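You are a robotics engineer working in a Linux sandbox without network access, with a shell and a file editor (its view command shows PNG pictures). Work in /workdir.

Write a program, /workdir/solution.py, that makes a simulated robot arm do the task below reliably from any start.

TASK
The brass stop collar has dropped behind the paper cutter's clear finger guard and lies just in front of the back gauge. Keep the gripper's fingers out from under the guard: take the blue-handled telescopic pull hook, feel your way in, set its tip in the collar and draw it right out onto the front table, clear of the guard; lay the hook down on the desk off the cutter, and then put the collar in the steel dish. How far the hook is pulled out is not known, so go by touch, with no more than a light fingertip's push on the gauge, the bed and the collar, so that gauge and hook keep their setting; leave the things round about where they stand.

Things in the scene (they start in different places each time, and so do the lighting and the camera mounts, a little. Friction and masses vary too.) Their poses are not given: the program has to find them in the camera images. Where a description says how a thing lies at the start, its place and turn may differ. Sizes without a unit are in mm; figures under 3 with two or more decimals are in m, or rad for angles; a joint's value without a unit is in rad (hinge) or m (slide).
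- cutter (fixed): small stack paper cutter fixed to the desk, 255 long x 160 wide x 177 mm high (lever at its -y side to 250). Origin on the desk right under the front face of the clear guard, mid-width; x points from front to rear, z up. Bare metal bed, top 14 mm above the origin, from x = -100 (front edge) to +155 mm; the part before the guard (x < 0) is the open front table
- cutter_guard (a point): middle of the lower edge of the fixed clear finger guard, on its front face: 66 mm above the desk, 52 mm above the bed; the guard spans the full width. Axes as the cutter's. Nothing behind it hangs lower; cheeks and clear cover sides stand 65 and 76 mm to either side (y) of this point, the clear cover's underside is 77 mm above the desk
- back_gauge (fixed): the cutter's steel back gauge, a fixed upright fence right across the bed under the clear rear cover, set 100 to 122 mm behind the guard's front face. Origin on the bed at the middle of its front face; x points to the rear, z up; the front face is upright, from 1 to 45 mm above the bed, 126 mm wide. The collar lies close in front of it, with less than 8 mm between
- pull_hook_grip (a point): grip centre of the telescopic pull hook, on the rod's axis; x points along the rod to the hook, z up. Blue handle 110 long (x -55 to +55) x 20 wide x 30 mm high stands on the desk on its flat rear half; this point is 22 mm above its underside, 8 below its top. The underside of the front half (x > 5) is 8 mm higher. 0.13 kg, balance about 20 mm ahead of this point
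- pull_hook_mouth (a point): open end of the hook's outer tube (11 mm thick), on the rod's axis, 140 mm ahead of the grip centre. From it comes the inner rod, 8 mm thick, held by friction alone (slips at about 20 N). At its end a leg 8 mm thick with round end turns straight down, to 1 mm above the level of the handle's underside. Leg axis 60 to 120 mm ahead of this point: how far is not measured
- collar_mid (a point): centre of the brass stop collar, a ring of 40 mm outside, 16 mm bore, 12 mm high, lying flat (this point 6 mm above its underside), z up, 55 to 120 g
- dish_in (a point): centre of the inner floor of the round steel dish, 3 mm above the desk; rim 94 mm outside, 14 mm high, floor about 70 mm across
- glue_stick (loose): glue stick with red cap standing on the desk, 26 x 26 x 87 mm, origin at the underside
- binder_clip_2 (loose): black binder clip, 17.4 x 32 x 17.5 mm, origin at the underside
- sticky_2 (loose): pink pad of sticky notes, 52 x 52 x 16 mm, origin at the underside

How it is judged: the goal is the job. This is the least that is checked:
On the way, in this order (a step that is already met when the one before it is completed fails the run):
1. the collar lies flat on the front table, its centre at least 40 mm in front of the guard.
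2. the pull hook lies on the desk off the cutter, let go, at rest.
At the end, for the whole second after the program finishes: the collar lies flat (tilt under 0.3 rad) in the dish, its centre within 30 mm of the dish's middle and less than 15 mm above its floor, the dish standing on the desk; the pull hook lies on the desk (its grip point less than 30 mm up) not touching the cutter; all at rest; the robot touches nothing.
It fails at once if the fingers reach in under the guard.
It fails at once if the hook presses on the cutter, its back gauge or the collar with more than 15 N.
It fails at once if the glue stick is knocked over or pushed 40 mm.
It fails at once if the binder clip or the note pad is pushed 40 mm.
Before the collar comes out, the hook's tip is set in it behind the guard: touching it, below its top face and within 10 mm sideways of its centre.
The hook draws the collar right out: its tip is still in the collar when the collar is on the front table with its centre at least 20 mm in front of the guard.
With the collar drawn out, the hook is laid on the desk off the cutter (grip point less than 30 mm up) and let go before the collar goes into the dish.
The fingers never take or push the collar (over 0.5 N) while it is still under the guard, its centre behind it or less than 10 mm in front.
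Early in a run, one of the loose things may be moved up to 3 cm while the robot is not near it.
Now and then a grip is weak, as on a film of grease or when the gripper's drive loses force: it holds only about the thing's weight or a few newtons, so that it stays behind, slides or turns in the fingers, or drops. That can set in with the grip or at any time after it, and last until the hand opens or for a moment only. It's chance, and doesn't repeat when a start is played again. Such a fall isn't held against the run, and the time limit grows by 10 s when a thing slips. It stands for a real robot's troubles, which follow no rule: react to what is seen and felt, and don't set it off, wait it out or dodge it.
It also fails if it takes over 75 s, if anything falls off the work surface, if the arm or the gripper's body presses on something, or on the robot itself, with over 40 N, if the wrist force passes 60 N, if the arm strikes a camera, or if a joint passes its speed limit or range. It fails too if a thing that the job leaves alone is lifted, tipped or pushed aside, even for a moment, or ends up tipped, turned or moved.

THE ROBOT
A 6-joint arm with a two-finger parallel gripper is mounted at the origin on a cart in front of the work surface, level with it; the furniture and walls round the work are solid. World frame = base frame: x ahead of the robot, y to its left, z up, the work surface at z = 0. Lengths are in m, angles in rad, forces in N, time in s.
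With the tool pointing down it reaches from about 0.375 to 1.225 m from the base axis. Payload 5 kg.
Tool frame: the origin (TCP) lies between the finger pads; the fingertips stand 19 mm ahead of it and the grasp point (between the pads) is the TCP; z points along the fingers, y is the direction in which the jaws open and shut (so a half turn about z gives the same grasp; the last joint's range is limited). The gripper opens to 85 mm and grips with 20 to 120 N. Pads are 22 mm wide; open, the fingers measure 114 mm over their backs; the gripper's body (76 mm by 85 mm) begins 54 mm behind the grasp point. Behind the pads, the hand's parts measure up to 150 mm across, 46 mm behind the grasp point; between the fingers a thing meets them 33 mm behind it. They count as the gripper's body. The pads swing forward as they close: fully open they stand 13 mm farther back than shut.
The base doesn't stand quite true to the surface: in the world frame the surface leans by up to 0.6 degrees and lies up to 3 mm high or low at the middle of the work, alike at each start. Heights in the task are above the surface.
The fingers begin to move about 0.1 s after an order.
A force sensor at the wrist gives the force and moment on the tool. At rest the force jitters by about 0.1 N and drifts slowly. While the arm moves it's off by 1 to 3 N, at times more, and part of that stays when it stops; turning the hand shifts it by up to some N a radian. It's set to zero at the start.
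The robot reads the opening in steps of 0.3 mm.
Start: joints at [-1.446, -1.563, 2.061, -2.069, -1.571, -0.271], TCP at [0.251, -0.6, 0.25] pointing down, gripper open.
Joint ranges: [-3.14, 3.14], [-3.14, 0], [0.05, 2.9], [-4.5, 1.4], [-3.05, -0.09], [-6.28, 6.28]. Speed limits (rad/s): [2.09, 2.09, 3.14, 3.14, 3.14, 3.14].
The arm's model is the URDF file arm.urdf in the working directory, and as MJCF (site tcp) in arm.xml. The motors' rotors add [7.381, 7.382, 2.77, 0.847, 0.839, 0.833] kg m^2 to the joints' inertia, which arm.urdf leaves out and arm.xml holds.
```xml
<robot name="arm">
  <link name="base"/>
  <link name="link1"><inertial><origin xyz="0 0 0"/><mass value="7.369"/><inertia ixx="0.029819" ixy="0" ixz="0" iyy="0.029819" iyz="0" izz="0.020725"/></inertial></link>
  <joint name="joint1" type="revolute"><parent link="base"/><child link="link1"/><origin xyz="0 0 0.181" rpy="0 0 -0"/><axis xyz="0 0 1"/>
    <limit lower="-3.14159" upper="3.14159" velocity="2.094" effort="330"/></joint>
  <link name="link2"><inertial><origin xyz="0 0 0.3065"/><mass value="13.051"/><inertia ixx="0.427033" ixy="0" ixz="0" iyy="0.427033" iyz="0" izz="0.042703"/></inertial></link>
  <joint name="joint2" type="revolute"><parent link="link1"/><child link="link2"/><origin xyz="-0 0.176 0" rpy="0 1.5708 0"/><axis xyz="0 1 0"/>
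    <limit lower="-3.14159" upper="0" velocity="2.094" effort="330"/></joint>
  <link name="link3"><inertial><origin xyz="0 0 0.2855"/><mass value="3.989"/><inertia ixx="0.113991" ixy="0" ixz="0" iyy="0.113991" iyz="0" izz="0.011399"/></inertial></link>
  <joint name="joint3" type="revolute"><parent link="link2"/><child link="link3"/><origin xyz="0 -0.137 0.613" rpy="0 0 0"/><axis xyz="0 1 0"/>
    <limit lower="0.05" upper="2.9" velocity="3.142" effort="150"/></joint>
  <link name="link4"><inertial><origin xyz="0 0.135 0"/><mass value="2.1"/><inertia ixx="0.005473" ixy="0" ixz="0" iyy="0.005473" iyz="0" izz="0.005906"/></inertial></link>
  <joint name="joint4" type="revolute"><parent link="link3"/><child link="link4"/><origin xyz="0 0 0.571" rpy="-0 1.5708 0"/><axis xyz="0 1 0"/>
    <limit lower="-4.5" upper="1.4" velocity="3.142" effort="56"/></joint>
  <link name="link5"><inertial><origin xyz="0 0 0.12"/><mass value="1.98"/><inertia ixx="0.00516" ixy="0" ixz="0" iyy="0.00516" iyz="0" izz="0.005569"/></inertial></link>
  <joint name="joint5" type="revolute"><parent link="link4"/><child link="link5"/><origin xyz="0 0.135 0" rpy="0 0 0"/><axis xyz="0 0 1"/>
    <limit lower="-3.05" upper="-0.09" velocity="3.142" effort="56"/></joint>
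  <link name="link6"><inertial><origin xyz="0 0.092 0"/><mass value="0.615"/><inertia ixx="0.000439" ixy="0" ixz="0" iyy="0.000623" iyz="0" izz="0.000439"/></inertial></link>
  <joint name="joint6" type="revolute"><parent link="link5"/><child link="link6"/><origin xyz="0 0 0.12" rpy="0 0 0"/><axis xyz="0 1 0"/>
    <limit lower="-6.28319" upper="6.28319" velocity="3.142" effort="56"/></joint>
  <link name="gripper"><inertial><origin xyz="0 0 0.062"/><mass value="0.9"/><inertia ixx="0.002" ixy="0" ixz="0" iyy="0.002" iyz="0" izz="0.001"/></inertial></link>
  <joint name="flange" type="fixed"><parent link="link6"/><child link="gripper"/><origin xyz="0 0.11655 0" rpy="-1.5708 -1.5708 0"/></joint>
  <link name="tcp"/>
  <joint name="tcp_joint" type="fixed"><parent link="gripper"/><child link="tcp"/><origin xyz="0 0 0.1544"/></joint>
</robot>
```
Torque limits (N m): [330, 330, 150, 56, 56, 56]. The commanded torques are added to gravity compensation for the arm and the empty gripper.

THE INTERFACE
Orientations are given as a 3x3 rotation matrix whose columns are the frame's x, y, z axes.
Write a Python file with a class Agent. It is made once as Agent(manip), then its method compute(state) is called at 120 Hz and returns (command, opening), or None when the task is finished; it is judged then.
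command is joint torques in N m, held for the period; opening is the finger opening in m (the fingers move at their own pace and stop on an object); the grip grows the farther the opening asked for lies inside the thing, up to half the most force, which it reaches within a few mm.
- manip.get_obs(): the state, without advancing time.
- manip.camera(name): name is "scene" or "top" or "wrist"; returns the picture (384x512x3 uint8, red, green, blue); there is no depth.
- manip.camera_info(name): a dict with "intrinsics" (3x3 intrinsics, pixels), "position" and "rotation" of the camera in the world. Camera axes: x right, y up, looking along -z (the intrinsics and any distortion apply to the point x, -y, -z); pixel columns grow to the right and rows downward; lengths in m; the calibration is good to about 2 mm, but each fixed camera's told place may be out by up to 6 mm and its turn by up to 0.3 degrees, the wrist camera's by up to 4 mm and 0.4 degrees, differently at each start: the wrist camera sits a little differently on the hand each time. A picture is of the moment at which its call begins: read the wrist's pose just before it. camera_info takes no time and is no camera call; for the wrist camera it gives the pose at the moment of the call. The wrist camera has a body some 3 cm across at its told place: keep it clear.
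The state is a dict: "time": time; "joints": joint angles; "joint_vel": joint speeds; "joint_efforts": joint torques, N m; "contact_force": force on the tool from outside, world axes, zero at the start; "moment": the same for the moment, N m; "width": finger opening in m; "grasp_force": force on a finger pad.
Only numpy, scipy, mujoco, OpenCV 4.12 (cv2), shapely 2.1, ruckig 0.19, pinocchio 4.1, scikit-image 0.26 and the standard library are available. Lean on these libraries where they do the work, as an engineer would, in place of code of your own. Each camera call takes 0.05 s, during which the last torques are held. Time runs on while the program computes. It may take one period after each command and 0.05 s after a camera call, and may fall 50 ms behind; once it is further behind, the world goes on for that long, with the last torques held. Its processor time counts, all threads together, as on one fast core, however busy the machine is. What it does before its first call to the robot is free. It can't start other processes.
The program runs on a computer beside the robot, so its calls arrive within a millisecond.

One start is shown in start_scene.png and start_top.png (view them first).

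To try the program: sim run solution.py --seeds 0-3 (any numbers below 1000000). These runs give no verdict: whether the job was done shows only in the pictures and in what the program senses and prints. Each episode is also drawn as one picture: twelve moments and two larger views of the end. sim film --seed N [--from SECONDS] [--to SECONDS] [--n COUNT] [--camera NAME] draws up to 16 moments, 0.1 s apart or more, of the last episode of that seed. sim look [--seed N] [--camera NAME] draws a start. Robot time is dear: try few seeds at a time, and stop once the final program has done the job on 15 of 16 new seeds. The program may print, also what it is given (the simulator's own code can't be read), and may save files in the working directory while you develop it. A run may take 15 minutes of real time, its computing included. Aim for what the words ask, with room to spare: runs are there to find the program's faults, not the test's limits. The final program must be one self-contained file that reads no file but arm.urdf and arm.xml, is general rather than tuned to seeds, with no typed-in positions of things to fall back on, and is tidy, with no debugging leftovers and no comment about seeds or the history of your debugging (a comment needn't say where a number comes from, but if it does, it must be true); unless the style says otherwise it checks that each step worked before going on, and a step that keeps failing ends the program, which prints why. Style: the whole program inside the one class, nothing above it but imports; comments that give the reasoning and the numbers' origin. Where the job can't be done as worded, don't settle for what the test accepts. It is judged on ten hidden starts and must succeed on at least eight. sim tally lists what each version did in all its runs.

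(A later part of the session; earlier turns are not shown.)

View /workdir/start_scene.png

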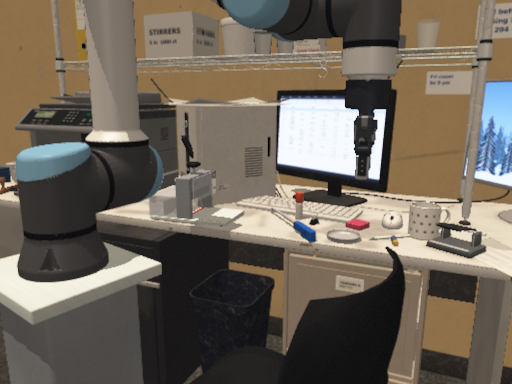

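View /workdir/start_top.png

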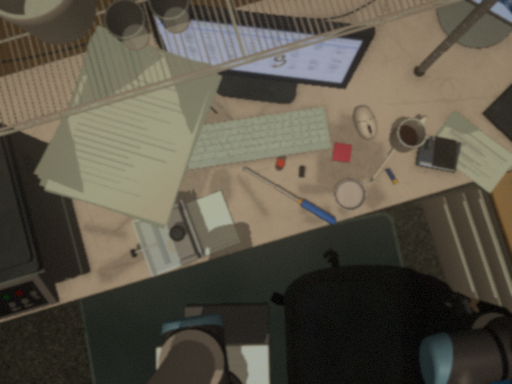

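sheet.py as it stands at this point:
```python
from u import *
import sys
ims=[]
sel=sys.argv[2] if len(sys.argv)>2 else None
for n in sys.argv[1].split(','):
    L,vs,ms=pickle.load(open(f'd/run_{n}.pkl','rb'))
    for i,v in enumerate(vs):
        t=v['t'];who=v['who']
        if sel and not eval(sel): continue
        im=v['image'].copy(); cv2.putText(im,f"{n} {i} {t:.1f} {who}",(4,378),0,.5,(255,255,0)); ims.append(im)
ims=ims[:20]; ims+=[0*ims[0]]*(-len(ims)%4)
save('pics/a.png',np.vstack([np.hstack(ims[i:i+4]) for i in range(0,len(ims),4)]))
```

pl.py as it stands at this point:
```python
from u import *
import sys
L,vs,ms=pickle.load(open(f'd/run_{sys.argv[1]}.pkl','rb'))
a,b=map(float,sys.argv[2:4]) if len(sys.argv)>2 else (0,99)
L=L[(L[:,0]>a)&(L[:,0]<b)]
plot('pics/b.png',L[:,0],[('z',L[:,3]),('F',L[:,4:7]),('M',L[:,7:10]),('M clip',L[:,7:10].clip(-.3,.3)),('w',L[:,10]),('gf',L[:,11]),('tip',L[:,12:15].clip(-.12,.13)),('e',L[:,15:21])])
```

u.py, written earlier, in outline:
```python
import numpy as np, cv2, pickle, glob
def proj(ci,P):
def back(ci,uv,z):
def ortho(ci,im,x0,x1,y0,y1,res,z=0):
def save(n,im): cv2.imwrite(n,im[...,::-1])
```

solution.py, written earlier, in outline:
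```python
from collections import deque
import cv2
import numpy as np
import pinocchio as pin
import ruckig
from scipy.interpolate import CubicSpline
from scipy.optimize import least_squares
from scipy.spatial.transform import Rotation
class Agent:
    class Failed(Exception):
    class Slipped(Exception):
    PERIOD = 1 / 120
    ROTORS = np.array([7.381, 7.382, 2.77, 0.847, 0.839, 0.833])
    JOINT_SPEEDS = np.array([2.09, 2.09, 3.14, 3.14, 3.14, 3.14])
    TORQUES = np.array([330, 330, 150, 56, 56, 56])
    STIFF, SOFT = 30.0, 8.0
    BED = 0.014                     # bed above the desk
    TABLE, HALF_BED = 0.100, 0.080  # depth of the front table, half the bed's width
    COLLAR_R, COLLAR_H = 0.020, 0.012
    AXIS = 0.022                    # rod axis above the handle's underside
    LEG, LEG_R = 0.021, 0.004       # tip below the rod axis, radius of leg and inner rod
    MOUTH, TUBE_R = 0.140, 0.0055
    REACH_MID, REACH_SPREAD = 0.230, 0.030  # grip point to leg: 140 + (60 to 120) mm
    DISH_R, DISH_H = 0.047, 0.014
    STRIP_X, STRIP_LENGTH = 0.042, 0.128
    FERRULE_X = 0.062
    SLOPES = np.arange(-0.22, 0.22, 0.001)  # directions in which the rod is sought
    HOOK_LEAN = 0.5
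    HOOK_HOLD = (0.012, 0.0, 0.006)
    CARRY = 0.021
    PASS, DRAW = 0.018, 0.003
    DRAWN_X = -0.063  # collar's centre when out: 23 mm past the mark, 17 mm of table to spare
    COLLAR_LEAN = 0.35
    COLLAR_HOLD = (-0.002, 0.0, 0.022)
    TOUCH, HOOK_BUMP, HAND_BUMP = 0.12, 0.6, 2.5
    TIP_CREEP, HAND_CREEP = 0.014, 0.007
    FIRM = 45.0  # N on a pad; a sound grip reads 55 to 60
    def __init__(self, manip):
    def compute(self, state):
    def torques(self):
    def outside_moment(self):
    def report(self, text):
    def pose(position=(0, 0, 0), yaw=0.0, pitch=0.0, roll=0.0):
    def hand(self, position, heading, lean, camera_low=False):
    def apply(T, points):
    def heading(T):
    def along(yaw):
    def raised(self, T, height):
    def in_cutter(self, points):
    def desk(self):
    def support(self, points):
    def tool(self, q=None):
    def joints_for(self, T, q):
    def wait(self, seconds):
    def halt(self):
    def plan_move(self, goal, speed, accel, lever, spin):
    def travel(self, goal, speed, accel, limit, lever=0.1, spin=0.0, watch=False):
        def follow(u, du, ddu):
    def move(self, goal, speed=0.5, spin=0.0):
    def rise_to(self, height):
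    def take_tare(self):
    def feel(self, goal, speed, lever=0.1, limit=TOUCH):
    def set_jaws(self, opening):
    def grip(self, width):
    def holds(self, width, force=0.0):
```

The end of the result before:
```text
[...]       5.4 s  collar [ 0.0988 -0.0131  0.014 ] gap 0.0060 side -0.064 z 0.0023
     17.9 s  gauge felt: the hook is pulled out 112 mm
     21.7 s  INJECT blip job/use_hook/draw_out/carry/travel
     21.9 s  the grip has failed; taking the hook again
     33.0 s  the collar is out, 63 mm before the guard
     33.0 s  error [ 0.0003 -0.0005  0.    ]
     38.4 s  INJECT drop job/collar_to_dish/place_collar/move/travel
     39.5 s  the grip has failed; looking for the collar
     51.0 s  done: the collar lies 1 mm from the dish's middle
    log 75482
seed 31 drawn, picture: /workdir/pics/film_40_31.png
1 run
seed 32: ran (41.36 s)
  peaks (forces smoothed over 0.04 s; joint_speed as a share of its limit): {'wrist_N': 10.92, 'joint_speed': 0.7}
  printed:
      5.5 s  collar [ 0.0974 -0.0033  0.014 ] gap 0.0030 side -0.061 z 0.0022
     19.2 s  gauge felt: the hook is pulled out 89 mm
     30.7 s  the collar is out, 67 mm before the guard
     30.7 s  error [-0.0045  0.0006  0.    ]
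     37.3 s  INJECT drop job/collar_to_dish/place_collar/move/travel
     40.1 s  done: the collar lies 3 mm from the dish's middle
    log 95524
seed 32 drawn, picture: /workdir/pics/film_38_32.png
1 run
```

```bash
cd /workdir; python sheet.py 7470,76085,75482,95524 '(t>39 and who in ("look_for_collar","place_collar")) or (n=="95524" and (i==3 or t>29))'; python pl.py 95524 17 41
```

View /workdir/pics/a.png

View /workdir/pics/b.png

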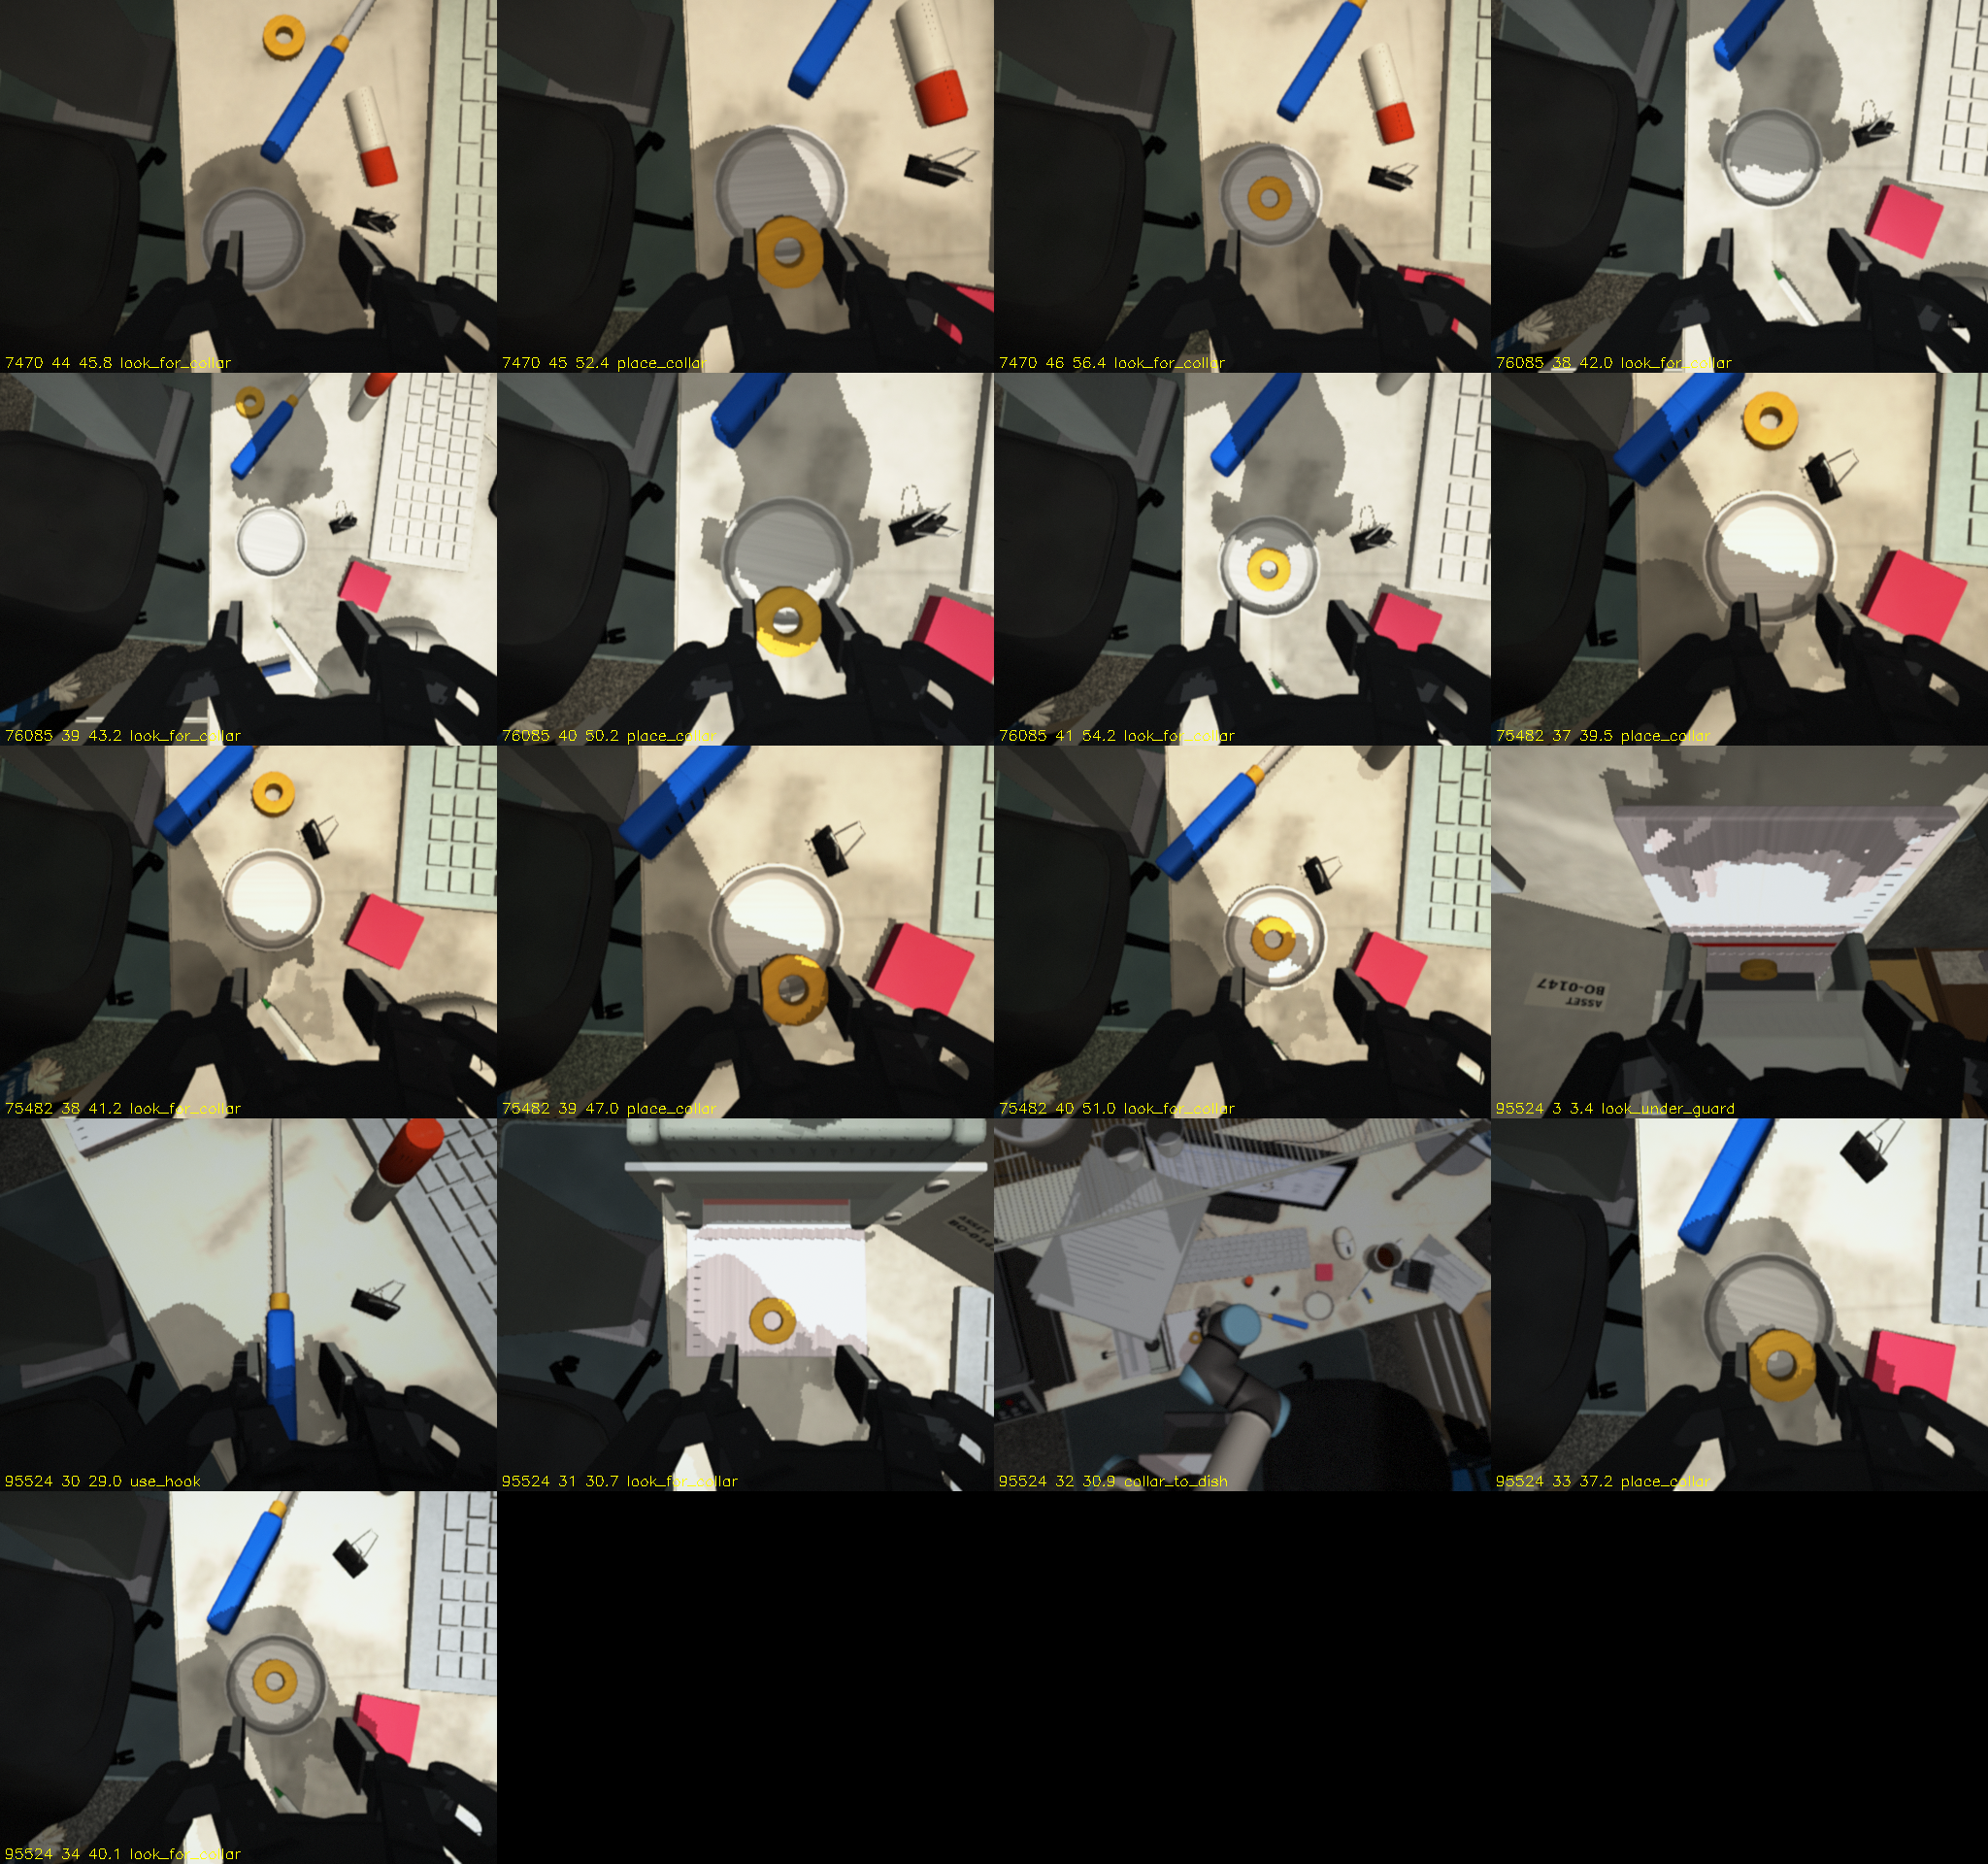

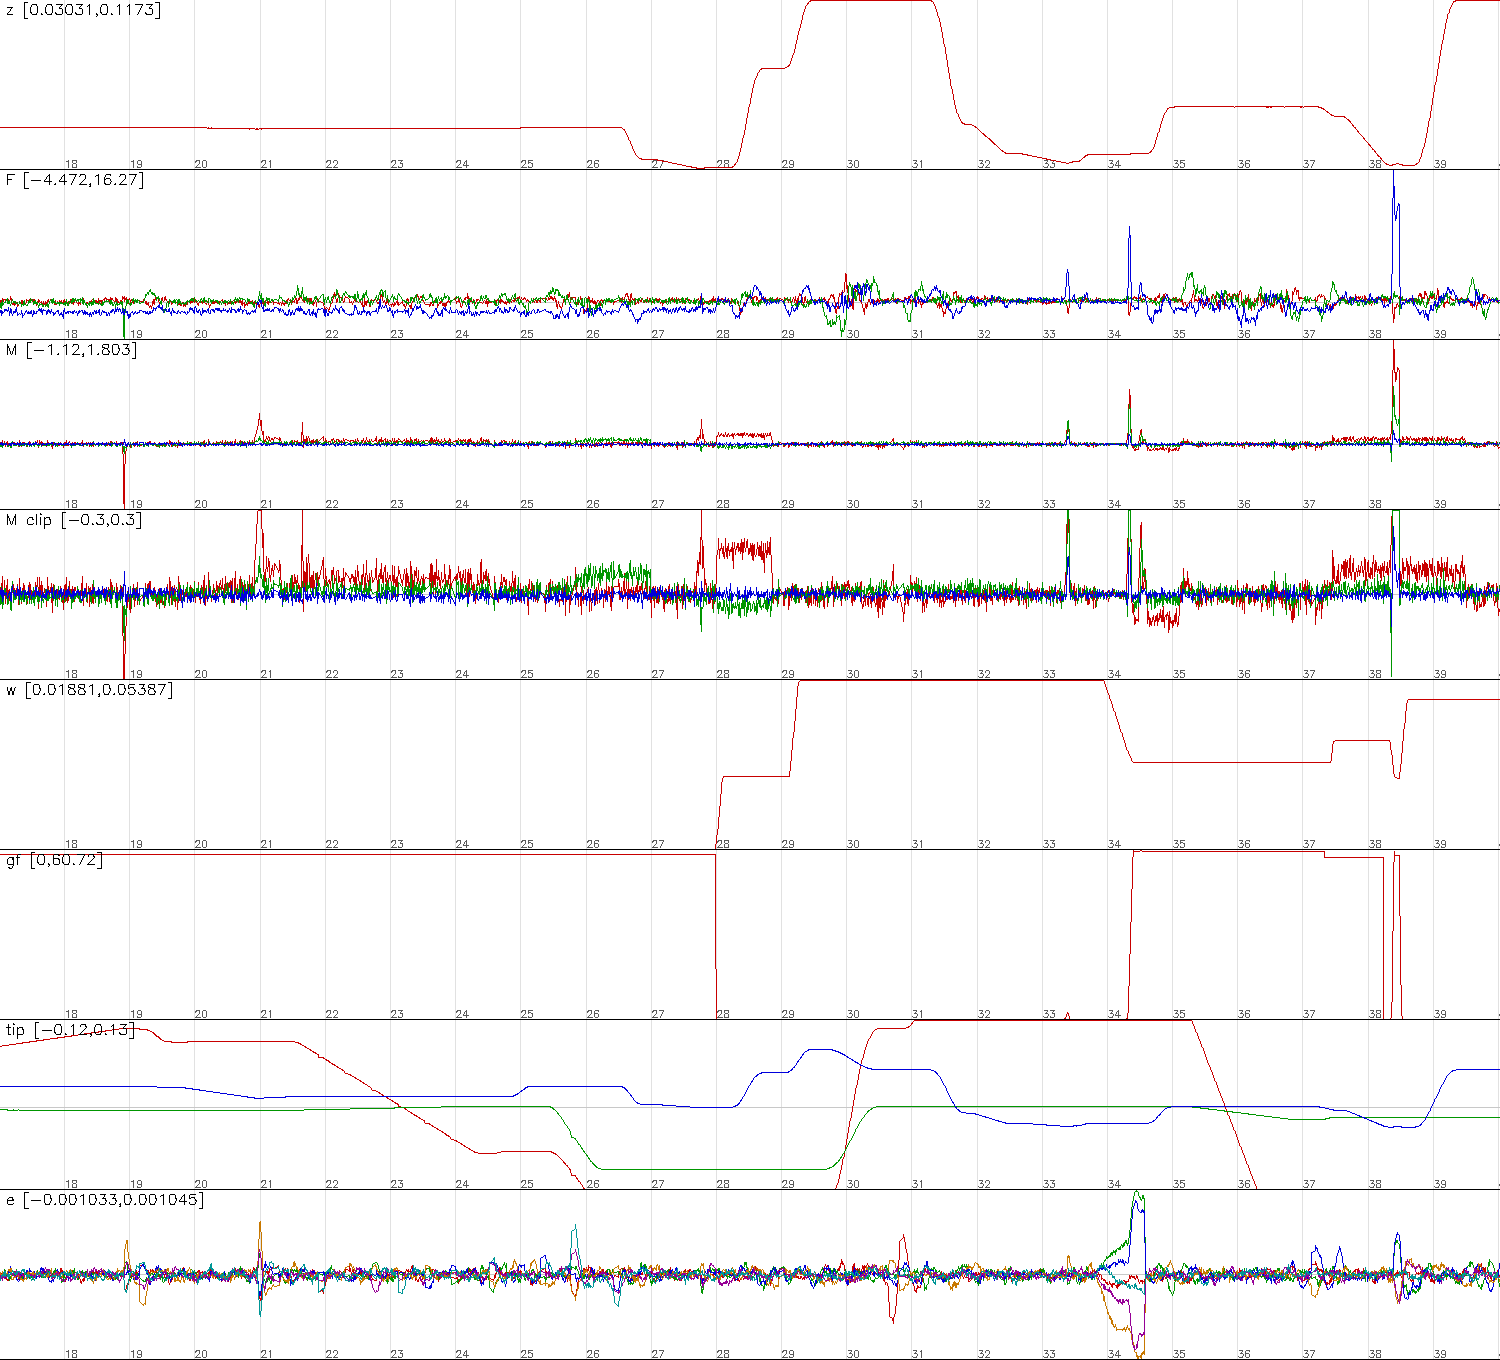

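```bash
cd /workdir; python sheet.py 7470 'i in (0,5,6,7,8,9,10,11) or (30<t<46 and who!="travel")'; python pl.py 7470 28 47; python - <<'E'
from u import *
from solution import Agent
L,vs,ms=pickle.load(open('d/run_7470.pkl','rb')); a=Agent(None); a.mount=vs[-1]['mount'];a.cutter=vs[-1]['cutter']
for v in vs:
    if v['name']=='wrist' and v['t']>5:
        a.glue=None; a.note_glue(dict(v,image=v['image'].astype('f'))); print(round(v['t'],1),v['who'],v['tool'][:3,3].round(3),a.glue)
print(L[(L[:,0]>42)&(L[:,0]<44.2)][::12,:4].round(3))
E
```

View /workdir/pics/a.png

View /workdir/pics/b.png

```text
5.5 measure_cutter [ 0.521 -0.131  0.11 ] None
6.3 take_hook [ 0.546 -0.175  0.127] [ 0.60632873 -0.16944603  0.07906617]
7.1 take_hook [ 0.571 -0.197  0.066] [ 0.60662856 -0.17023342  0.07906617]
9.2 take_hook [ 0.571 -0.197  0.031] [ 0.60682219 -0.17034924  0.07906617]
10.1 check_hook [ 0.57  -0.197  0.053] [ 0.6065396  -0.17038289  0.07906617]
10.5 travel [ 0.545 -0.204  0.053] [ 0.60477938 -0.17034824  0.07906617]
11.2 check_hook [ 0.509 -0.214  0.053] None
12.7 check_hook [ 0.509 -0.212  0.052] None
13.8 travel [ 0.507 -0.196  0.053] None
14.2 travel [ 0.505 -0.171  0.053] None
14.6 travel [ 0.504 -0.147  0.053] None
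15.0 travel [ 0.502 -0.123  0.053] None
15.5 check_hook [ 0.5   -0.104  0.053] None
16.1 check_hook [ 0.5   -0.103  0.053] None
16.8 take_hook [ 0.5   -0.103  0.053] None
18.5 take_hook [ 0.501 -0.103  0.034] None
19.3 check_hook [ 0.501 -0.103  0.052] None
19.8 travel [ 0.504 -0.142  0.052] None
20.5 check_hook [ 0.509 -0.215  0.052] None
22.0 check_hook [ 0.509 -0.213  0.052] None
23.1 travel [ 0.507 -0.196  0.053] None
23.5 travel [ 0.505 -0.171  0.052] None
23.9 travel [ 0.504 -0.148  0.053] None
24.3 travel [ 0.502 -0.123  0.052] None
24.8 check_hook [ 0.5   -0.104  0.053] None
26.7 check_hook [ 0.499 -0.085  0.053] None
28.8 check_hook [ 0.5   -0.103  0.052] None
29.5 travel [ 0.502 -0.123  0.052] None
29.9 travel [ 0.504 -0.148  0.052] None
30.3 travel [ 0.506 -0.172  0.052] None
30.7 travel [ 0.507 -0.196  0.052] None
31.1 travel [ 0.509 -0.221  0.052] None
31.6 travel [ 0.511 -0.245  0.052] None
31.8 check_hook [ 0.512 -0.251  0.052] None
32.6 check_hook [ 0.512 -0.249  0.052] [ 0.59112775 -0.17800205  0.07906617]
33.1 travel [ 0.533 -0.23   0.052] [ 0.60588211 -0.17101806  0.07906617]
33.8 check_hook [ 0.569 -0.198  0.052] [ 0.60645381 -0.1704178   0.07906617]
36.3 use_hook [ 0.57  -0.197  0.083] [ 0.60657252 -0.17016119  0.07906617]
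37.8 look_for_collar [ 0.5   -0.039  0.118] None
45.8 look_for_collar [ 0.567 -0.323  0.118] None
52.4 place_collar [ 0.555 -0.367  0.062] [ 0.60454569 -0.27819837  0.07906617]
56.4 look_for_collar [ 0.554 -0.365  0.118] [ 0.61346457 -0.27018975  0.07906617]
[[ 4.2008e+01  4.9600e-01 -1.0000e-02  4.4000e-02]
 [ 4.2108e+01  4.9600e-01 -1.0000e-02  5.4000e-02]
 [ 4.2208e+01  4.9600e-01 -1.0000e-02  6.1000e-02]
 [ 4.2308e+01  4.9600e-01 -1.0000e-02  6.2000e-02]
 [ 4.2408e+01  4.9600e-01 -1.0000e-02  6.2000e-02]
 [ 4.2508e+01  4.9800e-01 -1.4000e-02  6.2000e-02]
 [ 4.2608e+01  5.0300e-01 -3.0000e-02  6.2000e-02]
 [ 4.2708e+01  5.1200e-01 -5.4000e-02  6.2000e-02]
 [ 4.2808e+01  5.2000e-01 -7.7000e-02  6.2000e-02]
 [ 4.2908e+01  5.2800e-01 -1.0100e-01  6.2000e-02]
 [ 4.3008e+01  5.3600e-01 -1.2400e-01  6.2000e-02]
 [ 4.3108e+01  5.4500e-01 -1.4800e-01  6.2000e-02]
 [ 4.3208e+01  5.5300e-01 -1.7100e-01  6.2000e-02]
 [ 4.3308e+01  5.6100e-01 -1.9400e-01  6.2000e-02]
 [ 4.3408e+01  5.6600e-01 -2.0800e-01  6.2000e-02]
 [ 4.3508e+01  5.6700e-01 -2.1000e-01  6.2000e-02]
 [ 4.3608e+01  5.6600e-01 -2.1300e-01  6.2000e-02]
 [ 4.3708e+01  5.6500e-01 -2.2800e-01  6.2000e-02]
 [ 4.3808e+01  5.6400e-01 -2.5200e-01  6.2000e-02]
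 [ 4.3908e+01  5.6200e-01 -2.7700e-01  6.2000e-02]
 [ 4.4008e+01  5.6000e-01 -2.9300e-01  6.2000e-02]
 [ 4.4108e+01  5.6000e-01 -2.9300e-01  6.2000e-02]]
```

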